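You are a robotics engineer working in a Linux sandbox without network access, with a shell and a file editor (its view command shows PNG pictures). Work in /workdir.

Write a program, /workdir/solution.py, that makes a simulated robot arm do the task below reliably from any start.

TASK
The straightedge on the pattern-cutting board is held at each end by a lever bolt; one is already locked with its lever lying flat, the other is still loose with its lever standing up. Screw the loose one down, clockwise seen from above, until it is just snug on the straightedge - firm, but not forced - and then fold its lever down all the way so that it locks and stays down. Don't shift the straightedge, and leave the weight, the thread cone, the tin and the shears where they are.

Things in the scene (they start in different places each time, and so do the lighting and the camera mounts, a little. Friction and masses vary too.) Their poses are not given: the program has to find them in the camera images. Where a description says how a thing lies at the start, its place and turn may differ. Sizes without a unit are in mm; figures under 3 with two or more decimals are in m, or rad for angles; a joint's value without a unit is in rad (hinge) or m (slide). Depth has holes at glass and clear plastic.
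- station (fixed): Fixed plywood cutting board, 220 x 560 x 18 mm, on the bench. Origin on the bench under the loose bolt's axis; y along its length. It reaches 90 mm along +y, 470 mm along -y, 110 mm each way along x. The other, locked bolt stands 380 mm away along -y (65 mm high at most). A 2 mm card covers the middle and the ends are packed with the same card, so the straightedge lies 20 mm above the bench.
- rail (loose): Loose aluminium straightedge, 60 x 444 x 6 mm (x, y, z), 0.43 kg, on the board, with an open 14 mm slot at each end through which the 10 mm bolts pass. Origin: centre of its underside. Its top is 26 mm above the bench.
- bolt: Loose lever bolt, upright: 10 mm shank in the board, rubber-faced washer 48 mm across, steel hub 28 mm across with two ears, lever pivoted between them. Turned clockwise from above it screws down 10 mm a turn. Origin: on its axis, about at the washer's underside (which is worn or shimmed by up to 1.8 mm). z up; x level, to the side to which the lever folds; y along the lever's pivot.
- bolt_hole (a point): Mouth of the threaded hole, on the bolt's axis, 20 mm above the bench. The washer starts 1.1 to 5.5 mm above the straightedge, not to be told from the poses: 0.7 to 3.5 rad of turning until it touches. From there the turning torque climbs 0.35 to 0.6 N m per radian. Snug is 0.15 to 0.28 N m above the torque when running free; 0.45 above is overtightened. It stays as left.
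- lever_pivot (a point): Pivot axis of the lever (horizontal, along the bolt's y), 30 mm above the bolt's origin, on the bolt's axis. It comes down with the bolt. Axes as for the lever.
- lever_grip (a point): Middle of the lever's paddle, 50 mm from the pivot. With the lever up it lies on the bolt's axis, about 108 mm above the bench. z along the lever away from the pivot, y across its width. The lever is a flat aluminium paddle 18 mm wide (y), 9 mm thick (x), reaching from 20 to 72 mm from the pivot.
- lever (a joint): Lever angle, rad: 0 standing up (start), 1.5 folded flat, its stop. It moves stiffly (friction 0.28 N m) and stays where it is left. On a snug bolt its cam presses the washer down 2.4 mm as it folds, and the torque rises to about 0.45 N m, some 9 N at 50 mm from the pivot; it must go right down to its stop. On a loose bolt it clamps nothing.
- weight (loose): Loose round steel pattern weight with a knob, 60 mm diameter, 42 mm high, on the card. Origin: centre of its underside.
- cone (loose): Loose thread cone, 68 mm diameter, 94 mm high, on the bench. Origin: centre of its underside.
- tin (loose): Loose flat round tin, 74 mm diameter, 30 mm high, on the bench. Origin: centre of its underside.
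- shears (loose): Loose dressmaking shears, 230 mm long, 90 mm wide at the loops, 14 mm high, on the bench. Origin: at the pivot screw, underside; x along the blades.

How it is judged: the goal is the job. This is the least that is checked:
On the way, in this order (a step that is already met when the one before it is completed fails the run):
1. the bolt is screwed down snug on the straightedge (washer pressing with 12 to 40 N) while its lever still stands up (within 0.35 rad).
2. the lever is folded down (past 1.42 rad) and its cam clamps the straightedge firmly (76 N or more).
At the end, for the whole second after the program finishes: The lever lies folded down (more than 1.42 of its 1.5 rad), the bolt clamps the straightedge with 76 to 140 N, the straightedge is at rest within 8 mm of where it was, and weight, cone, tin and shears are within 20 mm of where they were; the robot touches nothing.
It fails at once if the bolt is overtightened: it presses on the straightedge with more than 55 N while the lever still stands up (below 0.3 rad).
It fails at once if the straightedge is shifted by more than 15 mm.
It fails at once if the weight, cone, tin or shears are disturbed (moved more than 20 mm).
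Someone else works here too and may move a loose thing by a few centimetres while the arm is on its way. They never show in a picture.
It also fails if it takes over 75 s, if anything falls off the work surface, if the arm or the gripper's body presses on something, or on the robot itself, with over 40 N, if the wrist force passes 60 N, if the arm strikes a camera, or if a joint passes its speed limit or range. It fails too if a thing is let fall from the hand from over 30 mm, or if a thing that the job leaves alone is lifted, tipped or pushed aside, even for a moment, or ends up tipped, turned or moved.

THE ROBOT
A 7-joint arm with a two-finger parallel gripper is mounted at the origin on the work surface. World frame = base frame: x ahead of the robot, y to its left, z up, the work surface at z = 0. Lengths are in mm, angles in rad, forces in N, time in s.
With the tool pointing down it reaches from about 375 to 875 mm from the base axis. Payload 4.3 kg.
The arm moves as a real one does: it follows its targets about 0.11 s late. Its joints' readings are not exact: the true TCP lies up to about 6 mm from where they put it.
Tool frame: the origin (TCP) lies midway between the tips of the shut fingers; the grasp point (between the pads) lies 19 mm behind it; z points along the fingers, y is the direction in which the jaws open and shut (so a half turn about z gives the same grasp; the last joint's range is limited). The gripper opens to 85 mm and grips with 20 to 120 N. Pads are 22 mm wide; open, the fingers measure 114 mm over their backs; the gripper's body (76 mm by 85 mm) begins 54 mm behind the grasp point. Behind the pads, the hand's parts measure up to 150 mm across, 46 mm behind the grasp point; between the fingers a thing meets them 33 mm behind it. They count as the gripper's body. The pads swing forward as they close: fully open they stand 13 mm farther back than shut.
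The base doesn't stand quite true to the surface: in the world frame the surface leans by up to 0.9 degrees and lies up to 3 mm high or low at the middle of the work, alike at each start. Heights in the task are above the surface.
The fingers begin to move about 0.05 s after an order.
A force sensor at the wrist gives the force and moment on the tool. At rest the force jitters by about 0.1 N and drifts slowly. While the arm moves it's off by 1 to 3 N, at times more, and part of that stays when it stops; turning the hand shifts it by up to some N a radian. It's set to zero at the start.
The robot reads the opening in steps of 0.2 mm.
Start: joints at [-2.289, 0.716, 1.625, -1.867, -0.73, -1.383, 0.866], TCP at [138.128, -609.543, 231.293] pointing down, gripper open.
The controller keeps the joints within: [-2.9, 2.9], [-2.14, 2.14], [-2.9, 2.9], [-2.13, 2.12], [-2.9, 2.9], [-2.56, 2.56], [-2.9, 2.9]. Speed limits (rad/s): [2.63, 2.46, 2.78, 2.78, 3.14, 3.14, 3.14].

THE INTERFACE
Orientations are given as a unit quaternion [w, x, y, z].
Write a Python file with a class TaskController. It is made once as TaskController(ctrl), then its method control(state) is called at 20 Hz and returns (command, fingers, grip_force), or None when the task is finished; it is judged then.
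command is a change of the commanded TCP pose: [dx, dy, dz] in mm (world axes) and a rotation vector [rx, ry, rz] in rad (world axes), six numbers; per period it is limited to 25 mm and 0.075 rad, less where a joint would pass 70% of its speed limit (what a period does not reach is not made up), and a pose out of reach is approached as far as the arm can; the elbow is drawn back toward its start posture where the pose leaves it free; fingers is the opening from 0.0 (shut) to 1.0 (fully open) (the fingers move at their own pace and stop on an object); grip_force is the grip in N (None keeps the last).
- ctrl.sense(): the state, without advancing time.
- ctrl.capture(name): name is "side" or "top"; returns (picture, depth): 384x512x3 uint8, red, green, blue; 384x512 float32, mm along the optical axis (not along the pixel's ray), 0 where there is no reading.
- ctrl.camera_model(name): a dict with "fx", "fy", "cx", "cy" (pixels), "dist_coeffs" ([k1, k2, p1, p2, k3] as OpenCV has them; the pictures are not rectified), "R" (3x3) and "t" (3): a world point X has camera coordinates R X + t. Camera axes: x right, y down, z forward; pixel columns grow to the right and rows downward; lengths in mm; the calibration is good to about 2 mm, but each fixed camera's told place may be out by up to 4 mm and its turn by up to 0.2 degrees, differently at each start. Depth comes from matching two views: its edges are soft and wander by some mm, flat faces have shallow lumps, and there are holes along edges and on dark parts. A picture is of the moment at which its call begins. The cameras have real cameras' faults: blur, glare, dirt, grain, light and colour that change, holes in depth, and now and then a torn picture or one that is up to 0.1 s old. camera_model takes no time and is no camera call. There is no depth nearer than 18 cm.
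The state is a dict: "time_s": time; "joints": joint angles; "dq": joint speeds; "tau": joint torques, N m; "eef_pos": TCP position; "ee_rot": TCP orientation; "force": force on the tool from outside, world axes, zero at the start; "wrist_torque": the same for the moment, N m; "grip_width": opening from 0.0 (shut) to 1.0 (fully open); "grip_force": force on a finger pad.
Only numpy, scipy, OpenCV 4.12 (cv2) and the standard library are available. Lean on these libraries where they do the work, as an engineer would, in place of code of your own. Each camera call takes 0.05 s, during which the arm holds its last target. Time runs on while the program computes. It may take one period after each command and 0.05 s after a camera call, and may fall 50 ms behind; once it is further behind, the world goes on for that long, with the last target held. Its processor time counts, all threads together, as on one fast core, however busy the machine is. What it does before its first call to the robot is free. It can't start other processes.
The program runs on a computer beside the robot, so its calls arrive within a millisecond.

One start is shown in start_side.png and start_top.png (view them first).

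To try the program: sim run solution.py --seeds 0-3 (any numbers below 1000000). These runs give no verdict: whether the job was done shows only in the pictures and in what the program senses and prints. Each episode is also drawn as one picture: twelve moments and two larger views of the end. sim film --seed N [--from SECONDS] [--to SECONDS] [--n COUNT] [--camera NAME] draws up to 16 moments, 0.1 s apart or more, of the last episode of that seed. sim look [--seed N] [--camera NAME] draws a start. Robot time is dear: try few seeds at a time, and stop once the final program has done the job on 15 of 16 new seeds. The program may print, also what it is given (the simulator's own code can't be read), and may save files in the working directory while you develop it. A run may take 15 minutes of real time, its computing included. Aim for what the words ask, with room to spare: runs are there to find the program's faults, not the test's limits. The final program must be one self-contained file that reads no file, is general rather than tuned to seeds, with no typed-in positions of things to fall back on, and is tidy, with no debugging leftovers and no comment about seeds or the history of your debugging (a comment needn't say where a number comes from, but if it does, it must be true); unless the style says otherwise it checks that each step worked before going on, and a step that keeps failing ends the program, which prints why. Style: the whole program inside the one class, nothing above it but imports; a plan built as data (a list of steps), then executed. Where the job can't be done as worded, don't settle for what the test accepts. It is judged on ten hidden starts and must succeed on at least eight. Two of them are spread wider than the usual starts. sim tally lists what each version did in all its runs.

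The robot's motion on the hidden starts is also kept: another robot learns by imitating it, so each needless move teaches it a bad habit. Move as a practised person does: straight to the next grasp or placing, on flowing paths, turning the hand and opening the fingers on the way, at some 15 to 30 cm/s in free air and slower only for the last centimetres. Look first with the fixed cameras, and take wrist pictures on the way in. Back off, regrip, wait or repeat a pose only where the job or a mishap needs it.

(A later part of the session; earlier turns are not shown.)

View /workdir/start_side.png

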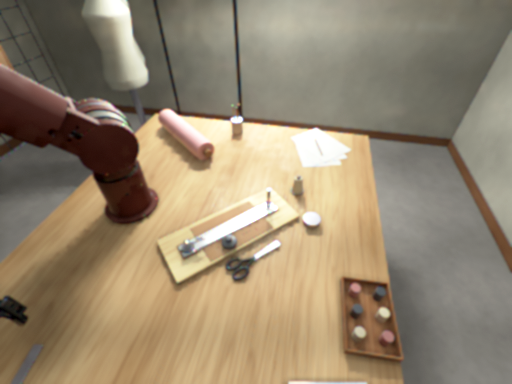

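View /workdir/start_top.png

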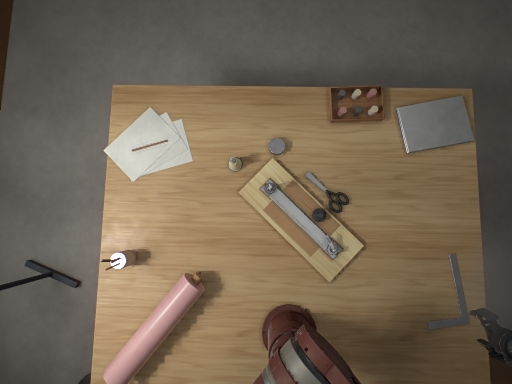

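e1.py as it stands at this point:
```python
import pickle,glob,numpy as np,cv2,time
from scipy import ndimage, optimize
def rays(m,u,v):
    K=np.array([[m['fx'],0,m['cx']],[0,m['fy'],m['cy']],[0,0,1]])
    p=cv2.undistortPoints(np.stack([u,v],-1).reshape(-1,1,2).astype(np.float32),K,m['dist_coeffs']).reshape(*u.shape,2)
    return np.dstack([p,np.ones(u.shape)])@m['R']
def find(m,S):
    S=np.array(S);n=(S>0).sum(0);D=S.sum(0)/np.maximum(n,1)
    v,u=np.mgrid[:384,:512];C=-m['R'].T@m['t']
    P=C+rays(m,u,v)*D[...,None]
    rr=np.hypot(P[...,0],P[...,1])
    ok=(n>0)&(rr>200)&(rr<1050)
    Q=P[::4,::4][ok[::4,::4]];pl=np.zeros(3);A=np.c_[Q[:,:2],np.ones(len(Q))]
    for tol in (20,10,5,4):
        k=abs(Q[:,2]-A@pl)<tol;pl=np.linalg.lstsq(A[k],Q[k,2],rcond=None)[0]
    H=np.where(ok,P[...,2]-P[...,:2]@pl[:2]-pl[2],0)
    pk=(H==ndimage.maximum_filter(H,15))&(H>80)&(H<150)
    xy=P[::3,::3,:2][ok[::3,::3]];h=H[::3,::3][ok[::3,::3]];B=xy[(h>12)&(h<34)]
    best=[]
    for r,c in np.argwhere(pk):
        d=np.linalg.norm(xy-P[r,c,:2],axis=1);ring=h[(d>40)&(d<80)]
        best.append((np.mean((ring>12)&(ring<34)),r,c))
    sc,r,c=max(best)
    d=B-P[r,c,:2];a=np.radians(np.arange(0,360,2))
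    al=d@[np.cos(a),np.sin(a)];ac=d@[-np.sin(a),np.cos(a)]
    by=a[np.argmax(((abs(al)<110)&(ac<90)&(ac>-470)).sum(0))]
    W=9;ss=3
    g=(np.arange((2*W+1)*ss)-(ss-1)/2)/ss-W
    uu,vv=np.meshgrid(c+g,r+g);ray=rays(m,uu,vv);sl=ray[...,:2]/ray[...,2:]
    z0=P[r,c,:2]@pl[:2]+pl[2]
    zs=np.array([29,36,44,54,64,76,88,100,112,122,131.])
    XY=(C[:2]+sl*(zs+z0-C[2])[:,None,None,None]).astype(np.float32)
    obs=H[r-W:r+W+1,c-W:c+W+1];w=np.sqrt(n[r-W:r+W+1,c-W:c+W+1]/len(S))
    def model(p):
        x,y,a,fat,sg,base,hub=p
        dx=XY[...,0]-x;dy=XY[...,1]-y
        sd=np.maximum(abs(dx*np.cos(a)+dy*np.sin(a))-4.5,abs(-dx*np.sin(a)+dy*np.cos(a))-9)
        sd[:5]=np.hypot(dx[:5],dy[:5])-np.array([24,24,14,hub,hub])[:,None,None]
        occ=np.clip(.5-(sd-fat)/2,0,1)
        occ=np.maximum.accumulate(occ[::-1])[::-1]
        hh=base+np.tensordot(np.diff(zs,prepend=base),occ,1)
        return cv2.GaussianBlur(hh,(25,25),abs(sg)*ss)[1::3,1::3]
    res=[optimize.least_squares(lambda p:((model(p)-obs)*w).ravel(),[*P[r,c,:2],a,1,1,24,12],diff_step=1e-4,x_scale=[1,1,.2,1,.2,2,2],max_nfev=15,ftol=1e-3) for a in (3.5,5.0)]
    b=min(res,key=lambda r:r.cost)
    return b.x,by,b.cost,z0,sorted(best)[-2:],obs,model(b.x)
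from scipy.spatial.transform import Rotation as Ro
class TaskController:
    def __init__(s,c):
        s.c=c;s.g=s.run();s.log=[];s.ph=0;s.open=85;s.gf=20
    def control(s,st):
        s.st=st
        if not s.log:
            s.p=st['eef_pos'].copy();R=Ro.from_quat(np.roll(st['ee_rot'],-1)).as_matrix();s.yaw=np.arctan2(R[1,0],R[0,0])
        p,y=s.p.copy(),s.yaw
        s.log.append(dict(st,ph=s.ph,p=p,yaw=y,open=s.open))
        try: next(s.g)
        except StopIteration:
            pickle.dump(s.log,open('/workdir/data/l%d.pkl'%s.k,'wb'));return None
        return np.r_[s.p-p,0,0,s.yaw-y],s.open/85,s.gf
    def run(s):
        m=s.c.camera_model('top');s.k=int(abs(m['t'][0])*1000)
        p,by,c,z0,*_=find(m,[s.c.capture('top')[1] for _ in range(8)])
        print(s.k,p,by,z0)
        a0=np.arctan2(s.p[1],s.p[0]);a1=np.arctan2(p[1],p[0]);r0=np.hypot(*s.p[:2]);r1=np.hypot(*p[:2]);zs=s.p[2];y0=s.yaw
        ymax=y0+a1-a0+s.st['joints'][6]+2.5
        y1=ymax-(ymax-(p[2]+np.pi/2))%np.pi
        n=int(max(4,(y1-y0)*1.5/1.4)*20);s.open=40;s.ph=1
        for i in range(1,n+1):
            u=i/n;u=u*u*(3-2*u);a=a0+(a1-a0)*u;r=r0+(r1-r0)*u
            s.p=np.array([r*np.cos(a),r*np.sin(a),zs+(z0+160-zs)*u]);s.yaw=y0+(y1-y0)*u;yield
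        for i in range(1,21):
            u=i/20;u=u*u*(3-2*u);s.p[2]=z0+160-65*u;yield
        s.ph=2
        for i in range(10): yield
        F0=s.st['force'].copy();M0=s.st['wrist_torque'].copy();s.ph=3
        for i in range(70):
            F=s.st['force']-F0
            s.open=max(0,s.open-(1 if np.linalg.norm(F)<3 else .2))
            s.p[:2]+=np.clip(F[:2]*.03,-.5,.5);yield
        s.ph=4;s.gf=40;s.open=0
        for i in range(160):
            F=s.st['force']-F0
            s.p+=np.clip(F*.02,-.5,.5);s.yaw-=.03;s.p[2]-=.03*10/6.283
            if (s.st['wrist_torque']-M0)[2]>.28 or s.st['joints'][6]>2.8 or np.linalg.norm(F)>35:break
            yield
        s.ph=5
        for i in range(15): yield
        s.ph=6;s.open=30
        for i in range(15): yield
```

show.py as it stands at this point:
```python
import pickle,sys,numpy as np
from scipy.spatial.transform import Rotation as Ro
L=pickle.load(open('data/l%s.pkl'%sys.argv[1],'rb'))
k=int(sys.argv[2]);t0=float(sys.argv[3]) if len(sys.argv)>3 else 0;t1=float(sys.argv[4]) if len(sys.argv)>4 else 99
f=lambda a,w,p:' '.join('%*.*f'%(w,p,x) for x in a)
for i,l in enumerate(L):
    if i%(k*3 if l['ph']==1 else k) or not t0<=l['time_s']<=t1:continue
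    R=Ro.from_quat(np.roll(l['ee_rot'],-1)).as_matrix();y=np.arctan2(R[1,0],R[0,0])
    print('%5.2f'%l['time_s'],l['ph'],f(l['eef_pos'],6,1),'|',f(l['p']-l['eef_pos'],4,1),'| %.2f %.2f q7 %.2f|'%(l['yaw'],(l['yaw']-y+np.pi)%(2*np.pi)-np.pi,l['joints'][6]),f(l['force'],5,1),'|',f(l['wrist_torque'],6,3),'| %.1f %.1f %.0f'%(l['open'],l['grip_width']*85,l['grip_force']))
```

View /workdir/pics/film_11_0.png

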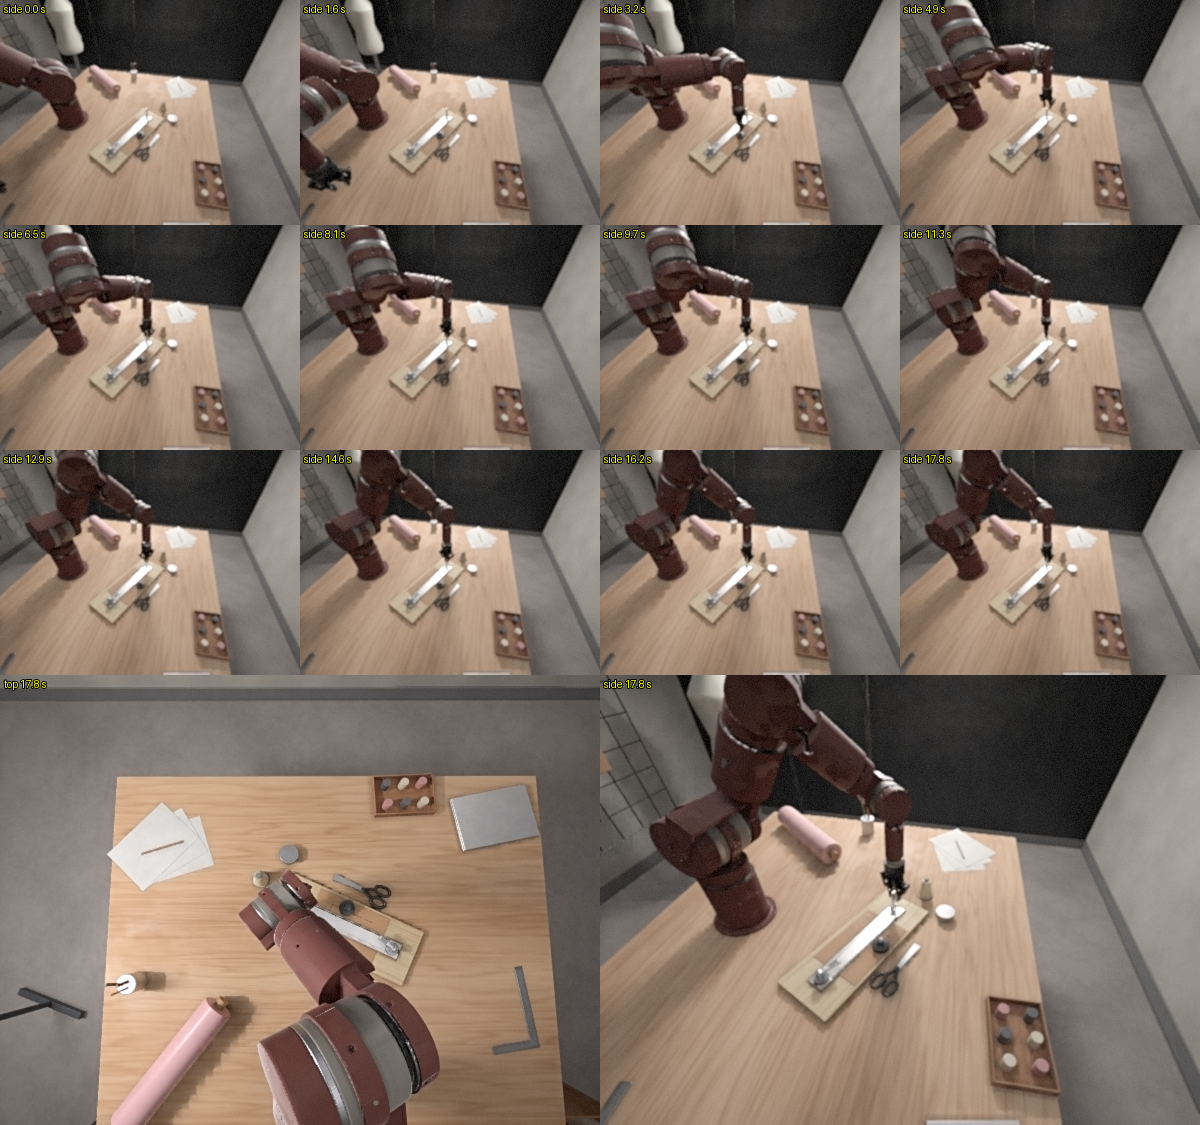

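```bash
cd /workdir; cat > solution.py <<'E'
import cv2
import numpy as np
from scipy import ndimage, optimize
from scipy.spatial.transform import Rotation


class TaskController:
    """Screws the loose lever bolt snug, then folds its lever down to the stop.

    The hand points down throughout. The top camera finds the lever; centring,
    snugness, the folding side and the stop are felt with the wrist sensor.
    Each step is a generator that sets the targets and yields once per period.
    Units: mm, rad, s, N and N m.
    """

    class StepFailed(Exception):
        """A step could not be done; the message says why."""

    # Robot
    DT = 0.05
    TIME_LIMIT = 70.0
    FULL_OPENING = 85.0
    WRIST_LIMIT = 2.75      # usable range of the last joint, each way
    WRIST_SHARE = 0.87      # its part in a turn of the hand; the elbow does the rest
    YAW_SPEED = 1.4
    TRAVEL_SPEED = 290.0

    # Bolt and lever
    PIVOT_HEIGHT = 58.5     # above the bench, with the bolt loose
    LEVER_LENGTH = 72.0
    LEVER_WIDTH = 18.0
    LEVER_THICKNESS = 9.0
    LEVER_STOP = 1.5
    LEAD = 10.0 / (2 * np.pi)
    TORQUE_SLOPE = 0.47     # per radian, once the washer touches
    SNUG_RANGE = (0.15, 0.28)
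    MAX_TURN = 5.0

    # Handling
    GRIP_RADIUS = 40.0      # pivot to fingertips while screwing
    PUSH_RADIUS = 56.0      # pivot to fingertip while folding
    APPROACH_OPENING = 46.0
    FOLD_OPENING = 34.0
    GRIP_FORCE = 35.0
    SCREW_SPEED = 0.9
    SNUG_TORQUE = 0.215
    BUMP_FORCE = 12.0
    BLOCKED_FORCE = 17.0
    STOP_FORCE = 22.0

    def __init__(self, ctrl):
        self.ctrl = ctrl
        self.state = ctrl.sense()
        self.target = self.position()
        self.target_yaw = self.yaw_near(0.0)
        self.opening = self.FULL_OPENING
        self.free_readings = []         # (yaw, wrench) with nothing touched
        self.bias = np.zeros((3, 6))
        self.pivot = None               # the lever's pivot, in the arm's coordinates
        self.fold_heading = None        # where the lever is expected to fold to
        self.plan = [
            ("find the lever", self.find_lever),
            ("reach for the lever", self.reach),
            ("grip the lever", self.grip),
            ("screw the bolt snug", self.screw),
            ("fold the lever", self.fold),
            ("withdraw", self.withdraw),
        ]
        self.execution = self.execute()

    def control(self, state):
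        self.state = state
        before, yaw_before = self.target.copy(), self.target_yaw
        try:
            next(self.execution)
        except StopIteration:
            return None
        command = np.r_[self.target - before, 0.0, 0.0, self.target_yaw - yaw_before]
        return command, self.opening / self.FULL_OPENING, self.GRIP_FORCE

    def execute(self):
        for name, step in self.plan:
            try:
                for _ in step():
                    self.require(self.state["time_s"] < self.TIME_LIMIT, "out of time")
                    yield
            except self.StepFailed as reason:
                print(f"Stopped: could not {name}: {reason}.")
                return
        print("Done: the bolt is snug and its lever is locked.")

    def require(self, condition, reason):
        if not condition:
            raise self.StepFailed(reason)

    # ---- Steps ----

    def find_lever(self):
        camera = self.ctrl.camera_model("top")
        for _ in range(3):
            depths = np.array([self.ctrl.capture("top")[1] for _ in range(8)])
            found = self.locate_lever(camera, depths)
            yield
            if found is not None:
                self.pivot, self.fold_heading = found
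                return
        raise self.StepFailed("no upright lever is seen on the board")

    def reach(self):
        """Swing round the base and sink over the lever, winding the wrist back on the way."""
        start, start_yaw = self.target.copy(), self.target_yaw
        goal = self.pivot + [0.0, 0.0, self.GRIP_RADIUS]
        clear_z = self.pivot[2] + self.LEVER_LENGTH + 35.0
        radius, goal_radius = np.hypot(*start[:2]), np.hypot(*goal[:2])
        azimuth = np.arctan2(start[1], start[0])
        swing = np.arctan2(goal[1], goal[0]) - azimuth
        most = swing + (self.state["joints"][6] + self.WRIST_LIMIT) / self.WRIST_SHARE
        turn = most - (start_yaw + most - self.fold_heading - np.pi / 2) % np.pi

        length = np.hypot(swing * max(radius, goal_radius), goal_radius - radius)
        travel = max(length / self.TRAVEL_SPEED, abs(turn) / self.YAW_SPEED - 0.2) + 0.7
        for t in self.ticks(travel + 0.7):
            along = self.ramp(t, travel, 0.7)
            self.target = (radius + (goal_radius - radius) * along) * self.level(azimuth + swing * along)
            self.target[2] = (start[2] + (clear_z - start[2]) * along
                              + (goal[2] - clear_z) * self.ramp(t - travel + 0.45, 1.0, 0.45))
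            self.target_yaw = start_yaw + turn * self.ramp(t, travel + 0.2, 0.7)
            yield
            if t < travel:
                self.learn_bias()
            else:
                self.require(np.linalg.norm(self.force()) < self.BUMP_FORCE, "the fingers met something")
        self.require(np.linalg.norm(self.position() - goal) < 6.0, "the arm did not get there")

    def grip(self):
        """Close until one pad touches, then centre the hand on the paddle while closing further."""
        yield from self.tare()
        jaw_axis = self.level(self.yaw() + np.pi / 2)
        while abs(self.force() @ jaw_axis) < 1.5 and self.opening > self.LEVER_THICKNESS + 2.0:
            self.opening -= 1.5
            yield
        width = self.width()
        slack = max(width - self.LEVER_THICKNESS - 0.5, 0.0)
        shift = np.sign(self.force() @ jaw_axis) * slack / 2 * jaw_axis
        start, duration = self.target.copy(), 0.3 + slack / 60.0
        for t in self.ticks(duration + 0.2):
            self.target = start + shift * self.ramp(t, duration, 0.15)
            self.opening = width - slack * self.ramp(t - 0.2, duration, 0.15)
            yield
        for _ in self.ticks(0.4):
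            self.opening = max(self.opening - 0.6, 0.0)
            self.comply()
            yield
        self.opening = 0.0
        self.require(self.state["grip_force"] > 10.0 and self.width() > 6.0, "the jaws closed on nothing")
        self.require(self.width() < 16.0, "the paddle is not flat between the pads")

    def screw(self):
        """Turn clockwise until snug, taking a new hold if the wrist runs out of range."""
        samples = []                    # (angle turned, torque about the bolt)
        while not (yield from self.screw_stroke(samples)):
            yield from self.rewind_wrist()
            yield from self.grip()
        rise = np.mean([torque for _, torque in samples[-4:]]) - self.free_torque(samples)
        print(f"Turned {samples[-1][0]:.2f} rad; the torque rose by {rise:.3f} N m.")
        self.require(self.SNUG_RANGE[0] < rise < self.SNUG_RANGE[1], "the torque is not in the snug range")

    def fold(self):
        """Push the lever over; if it will not give that way, it folds to the other side."""
        for heading in (self.fold_heading, self.fold_heading + np.pi):
            if (yield from self.push_over(self.level(heading))):
                yield from self.press_home(self.level(heading))
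                return
        raise self.StepFailed("it gives to neither side")

    def withdraw(self):
        yield from self.glide(self.target + [0.0, 0.0, 70.0], self.opening, 0.7)
        yield from self.ticks(0.15)
        self.require(np.linalg.norm(self.force()) < self.BUMP_FORCE, "the hand still touches something")

    # ---- Screwing ----

    def screw_stroke(self, samples):
        """Turn with one hold. Returns True when snug, False at the end of the wrist's range."""
        zero_yaw = self.yaw() + (samples[-1][0] if samples else 0.0)
        first_yaw, first_z = self.yaw(), self.position()[2]
        track, speed, periods_snug = [], 0.0, 0
        while periods_snug < 6:
            yaw, force = self.yaw(), self.force()
            track.append((yaw, *(self.position() + force / 8.0)[:2]))
            off_centre = self.pad_offset(track)
            to_axis = off_centre * self.level(yaw)
            torque = self.wrench()[5] + (self.LEAD * force[2] - np.cross(to_axis, force)[2]) / 1000.0
            samples.append((zero_yaw - yaw, torque))
            self.require(zero_yaw - yaw < self.MAX_TURN, "it keeps running free")
            self.require(self.width() > 6.0, "the lever slipped out")

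            # The hand lags its target, so count the torque that is still to come.
            turned, torque = np.mean(samples[-3:], axis=0)
            rise = torque - self.free_torque(samples)
            to_snug = (self.SNUG_TORQUE - rise) / self.TORQUE_SLOPE - (zero_yaw - self.target_yaw - turned)
            to_limit = (self.WRIST_LIMIT - self.state["joints"][6]) / self.WRIST_SHARE
            periods_snug = periods_snug + 1 if to_snug < 0.02 else max(periods_snug - 1, 0)
            if to_limit < 0.0 and not periods_snug:
                break
            wanted = min(3.5 * to_snug + 0.04, 2.5 * to_limit + 0.2, self.SCREW_SPEED)
            speed = np.clip(wanted, 0.0, speed + 1.5 * self.DT)
            step = speed * self.DT
            self.target_yaw -= step
            self.target += step * (off_centre * self.level(self.target_yaw + np.pi / 2) - [0.0, 0.0, self.LEAD])
            self.comply()
            yield

        self.pivot = np.r_[(self.position() + to_axis)[:2], self.pivot[2] + self.position()[2] - first_z]
        jaw_heading = self.yaw() + np.pi / 2
        carried = self.fold_heading + self.yaw() - first_yaw
        self.fold_heading = jaw_heading + np.pi * np.round((carried - jaw_heading) / np.pi)
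        return periods_snug > 0

    @staticmethod
    def free_torque(samples):
        """Running torque: the median over the turn, without its start and its latest part."""
        angle, torque = np.transpose(samples)
        free = (angle > 0.1) & (angle < max(angle[-1] - 0.65, 0.4))
        return np.median(torque[free] if free.any() else torque[-3:])

    @staticmethod
    def pad_offset(track):
        """How far along the pads the bolt's axis lies: the radius of the circle the hand is led on."""
        track = np.array(track)
        along = np.c_[np.cos(track[:, 0]), np.sin(track[:, 0])]
        along -= along.mean(axis=0)
        return np.clip(-np.sum(along * track[:, 1:]) / (np.sum(along ** 2) + 0.3), -14.0, 14.0)

    def rewind_wrist(self):
        """Let go and turn the open hand back half a turn about the bolt."""
        yield from self.glide(self.pivot + [0.0, 0.0, self.GRIP_RADIUS], self.FOLD_OPENING, 0.3)
        start_yaw, duration = self.target_yaw, np.pi / self.YAW_SPEED + 0.4
        for t in self.ticks(duration + 0.15):
            self.target_yaw = start_yaw + np.pi * self.ramp(t, duration, 0.4)
            yield

    # ---- Folding ----

    def push_over(self, side):
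        """Lead the lever round its pivot with one fingertip. Returns False if it is blocked upright."""
        start_angle, end_angle, start_opening = -0.06, self.LEVER_STOP - 0.2, 16.0
        yield from self.glide(self.push_pose(side, start_angle, start_opening), start_opening, 0.35)
        angle = start_angle
        while angle < end_angle:
            angle += self.DT * np.interp(angle, [0.2, 0.45, end_angle - 0.3, end_angle], [0.4, 1.3, 1.3, 0.3])
            self.opening = np.interp(angle, [start_angle, 0.4], [start_opening, self.FOLD_OPENING])
            self.target = self.push_pose(side, angle, self.opening)
            yield
            resistance = self.force() @ ([0.0, 0.0, np.sin(angle)] - np.cos(angle) * side)
            if angle < 0.5 and resistance > self.BLOCKED_FORCE:
                return False
            if resistance > self.STOP_FORCE:
                break
        return True

    def press_home(self, side):
        """Press down until the lever is felt against its stop."""
        lowest = self.pivot[2] - 10.0
        periods_firm = 0
        while periods_firm < 4:
            missing = self.STOP_FORCE - self.force()[2]
            periods_firm = periods_firm + 1 if missing < 2.0 else 0
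            self.target[2] -= np.clip(0.05 * missing, -0.2, 0.6)
            self.require(self.target[2] > lowest, "its stop was not felt")
            yield
        tip = self.position() - self.pivot - side * self.width() / 2
        angle = np.arctan2(tip @ side, tip[2]) + self.LEVER_THICKNESS / 2 / self.PUSH_RADIUS
        print(f"The lever stopped at about {angle:.2f} rad under {self.force()[2]:.0f} N.")
        self.require(angle > self.LEVER_STOP - 0.17, "it jammed short of its stop")

    def push_pose(self, side, angle, opening):
        """TCP position that puts the trailing fingertip on the back of the lever at this angle."""
        radius = np.interp(angle, [0.0, 0.7], [self.GRIP_RADIUS + 2.0, self.PUSH_RADIUS])
        half = self.LEVER_THICKNESS / 2
        out = radius * np.sin(angle) - half * np.cos(angle) + opening / 2
        return self.pivot + out * side + [0.0, 0.0, radius * np.cos(angle) + half * np.sin(angle)]

    # ---- Vision ----

    def locate_lever(self, camera, depths):
        """The lever's pivot and likely folding heading, or None if it is not seen."""
        seen = np.mean(depths > 0, axis=0)
        depth = depths.mean(axis=0) / np.maximum(seen, 1e-6)
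        rows, cols = np.indices(depth.shape)
        origin, rays = self.pixel_rays(camera, cols, rows)
        points = origin + rays * depth[..., None]
        distance = np.hypot(points[..., 0], points[..., 1])
        valid = (seen > 0) & (distance > 200.0) & (distance < 1050.0)
        cloud = points[::3, ::3][valid[::3, ::3]]
        bench = self.fit_bench(cloud)
        height = np.where(valid, points[..., 2] - bench(points), 0.0)
        on_board = np.abs(cloud[:, 2] - bench(cloud) - 23.0) < 11.0

        # The lever is the one tall peak with board all round it.
        def board_share(pixel):
            ring = np.abs(np.linalg.norm(cloud[:, :2] - points[pixel][:2], axis=1) - 60.0) < 20.0
            return on_board[ring].mean() if ring.any() else 0.0

        peaks = (height == ndimage.maximum_filter(height, 15)) & (height > 80.0) & (height < 150.0)
        peak = max(zip(*np.nonzero(peaks)), key=board_share, default=None)
        if peak is None or board_share(peak) < 0.7:
            return None

        bench_z = bench(points[peak])
        board_heading = self.fit_board_heading(cloud[on_board, :2] - points[peak][:2])
        x, y, heading = self.fit_paddle(camera, height, seen, peak, points[peak][:2], bench_z)
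        if np.cos(heading - board_heading) < 0.0:
            heading += np.pi
        return np.array([x, y, bench_z + self.PIVOT_HEIGHT]), heading

    @staticmethod
    def pixel_rays(camera, cols, rows):
        """The camera's centre and the pixels' world rays, scaled to unit depth."""
        matrix = np.array([[camera["fx"], 0, camera["cx"]], [0, camera["fy"], camera["cy"]], [0, 0, 1]])
        pixels = np.dstack([cols, rows]).reshape(-1, 1, 2).astype(np.float32)
        ideal = cv2.undistortPoints(pixels, matrix, camera["dist_coeffs"]).reshape(*cols.shape, 2)
        return -camera["t"] @ camera["R"], np.dstack([ideal, np.ones(cols.shape)]) @ camera["R"]

    @staticmethod
    def fit_bench(cloud):
        """The bench plane, as a function giving its z below points."""
        design = np.c_[cloud[:, :2], np.ones(len(cloud))]
        plane = np.zeros(3)
        for tolerance in (20.0, 10.0, 5.0, 4.0):
            near = np.abs(cloud[:, 2] - design @ plane) < tolerance
            plane = np.linalg.lstsq(design[near], cloud[near, 2], rcond=None)[0]
        return lambda points: points[..., :2] @ plane[:2] + plane[2]

    @staticmethod
    def fit_board_heading(offsets):
        """Heading of the board's x axis: its outline about the bolt must cover most board points."""
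        headings = np.radians(np.arange(0, 360, 3))
        x = offsets @ [np.cos(headings), np.sin(headings)]
        y = offsets @ [-np.sin(headings), np.cos(headings)]
        return headings[np.argmax(np.sum((np.abs(x) < 110.0) & (y < 90.0) & (y > -470.0), axis=0))]

    def fit_paddle(self, camera, height, seen, peak, guess, bench_z):
        """Axis (x, y) and face heading of the paddle, from matching a blurred model of the bolt."""
        reach, fine = 8, 3
        grid = (np.arange((2 * reach + 1) * fine) - fine // 2) / fine - reach
        origin, rays = self.pixel_rays(camera, *np.meshgrid(peak[1] + grid, peak[0] + grid))
        levels = np.array([35.0, 44.0, 54.0, 65.0, 78.0, 89.0, 100.0, 111.0, 121.0, 131.0])
        slices = origin[:2] + rays[..., :2] / rays[..., 2:] * (levels + bench_z - origin[2])[:, None, None, None]
        observed, weight = (
            cv2.getRectSubPix(image.astype(np.float32), (2 * reach + 1,) * 2, (float(peak[1]), float(peak[0])))
            for image in (height, np.sqrt(seen)))

        def mismatch(parameters):
            x, y, heading, swell, blur, ground = parameters
            dx, dy = slices[..., 0] - x, slices[..., 1] - y
            through = np.abs(dx * np.cos(heading) + dy * np.sin(heading))
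            across = np.abs(dy * np.cos(heading) - dx * np.sin(heading))
            outside = np.maximum(through - self.LEVER_THICKNESS / 2, across - self.LEVER_WIDTH / 2)
            outside[:4] = np.hypot(dx[:4], dy[:4]) - np.array([24.0, 14.0, 12.0, 10.0])[:, None, None]
            solid = np.clip(0.5 - (outside - swell) / 2, 0.0, 1.0)
            covered = np.maximum.accumulate(solid[::-1])[::-1]
            model = ground + np.tensordot(np.diff(levels, prepend=ground), covered, 1)
            model = cv2.GaussianBlur(model, (25, 25), abs(blur) * fine)[fine // 2::fine, fine // 2::fine]
            return ((model - observed) * weight).ravel()

        fits = [optimize.least_squares(mismatch, [*guess, heading, 0.5, 1.0, 23.0],
                                       x_scale=[1, 1, 0.2, 1, 0.2, 2], max_nfev=15, ftol=1e-3)
                for heading in (0.0, np.pi / 2)]
        return min(fits, key=lambda fit: fit.cost).x[:3]

    # ---- Sensing ----

    def position(self):
        return np.array(self.state["eef_pos"], dtype=float)

    def width(self):
        return self.state["grip_width"] * self.FULL_OPENING

    def yaw(self):
        return self.yaw_near(self.target_yaw)

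    def yaw_near(self, reference):
        """Heading of the tool's x axis, unwrapped to lie near the reference."""
        x, y, _ = Rotation.from_quat(np.roll(self.state["ee_rot"], -1)).apply([1.0, 0.0, 0.0])
        return reference + (np.arctan2(y, x) - reference + np.pi) % (2 * np.pi) - np.pi

    def raw_wrench(self):
        return np.r_[self.state["force"], self.state["wrist_torque"]]

    def wrench(self):
        return self.raw_wrench() - self.bias_terms(self.yaw()) @ self.bias

    def force(self):
        return self.wrench()[:3]

    @staticmethod
    def bias_terms(yaw):
        return np.array([1.0, np.cos(yaw), np.sin(yaw)])

    def learn_bias(self):
        """The sensor's offset turns with the hand; fit it to the readings taken in free air."""
        self.free_readings.append(np.r_[self.bias_terms(self.yaw()), self.raw_wrench()])
        readings = np.array(self.free_readings)
        self.bias = np.linalg.lstsq(readings[:, :3], readings[:, 3:], rcond=None)[0]

    def tare(self):
        readings = []
        for _ in range(3):
            yield
            readings.append(self.wrench())
        self.bias[0] += np.mean(readings, axis=0)

    # ---- Motion ----

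    def comply(self):
        """Give way a little to the force on the hand."""
        self.target += np.clip(self.force() * [0.025, 0.025, 0.01], -0.6, 0.6)

    def glide(self, goal, opening, duration):
        start = self.target.copy()
        self.opening = opening
        for t in self.ticks(duration):
            self.target = start + (goal - start) * self.ramp(t, duration, duration / 2)
            yield

    def ticks(self, duration):
        return self.DT * np.arange(1, np.ceil(duration / self.DT - 1e-6) + 1)

    @staticmethod
    def ramp(t, duration, blend):
        """Progress from 0 to 1 at steady speed, easing in and out over the blend time."""
        def eased(s):
            u = np.clip(s, 0.0, blend)
            return (u - blend / np.pi * np.sin(np.pi * u / blend)) / 2 + max(s - blend, 0.0)

        return (eased(t) - eased(t - duration + blend)) / (duration - blend)

    @staticmethod
    def level(heading):
        return np.array([np.cos(heading), np.sin(heading), 0.0])
E
cat > tail.txt <<'E'

import pickle
_Base=TaskController
class TaskController(_Base):
    def __init__(s,c):
        super().__init__(c);s.log=[];s.ph=0;s.samples=None
        s.k=int(abs(c.camera_model('top')['t'][0])*1000)
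        def wrap(i,f):
            def g():
                s.ph=i
                yield from f()
                if i in(0,3):print(' step',i,'pivot',s.pivot.round(1),'head %.2f q7 %.2f'%(s.fold_heading,s.state['joints'][6]))
                if i==2:print(' grip w %.1f q7 %.2f'%(s.width(),s.state['joints'][6]))
            return g
        s.plan=[(n,wrap(i,f)) for i,(n,f) in enumerate(s.plan)];s.e=0
    def pad_offset(s,t):
        s.e=_Base.pad_offset(t);return s.e
    def screw_stroke(s,sm):
        s.samples=sm
        r=yield from super().screw_stroke(sm)
        print(' stroke',r,'e %.1f free %.3f'%(s.e,s.free_torque(sm)));return r
    def push_over(s,side):
        r=yield from super().push_over(side)
        if not r:print(' WRONG SIDE')
        return r
    def control(s,st):
        s.state=st
        s.log.append(dict(st,ph=s.ph,p=s.target.copy(),yaw=s.target_yaw,open=s.opening,force=s.force(),wrist_torque=s.wrench()[3:],raw=s.raw_wrench(),e=s.e,sm=s.samples[-1] if s.samples else (0,0)))
        r=super().control(st)
        if r is None:
            print(' log',s.k);s.log[-1]['side']=(s.ctrl.camera_model('side'),[s.ctrl.capture('side') for _ in range(4)],s.pivot,s.fold_heading)
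            pickle.dump(s.log,open('/workdir/data/l%d.pkl'%s.k,'wb'))
        return r
E
sed -i "s/l\['grip_force'\]))/l['grip_force']),'e %.1f a %.2f T %.3f'%(l['e'],*l['sm']) if l['ph']==3 else '')/" show.py
cat solution.py tail.txt > dev.py; sim run dev.py --seeds 0-1; python3 show.py 116820 2 5
```

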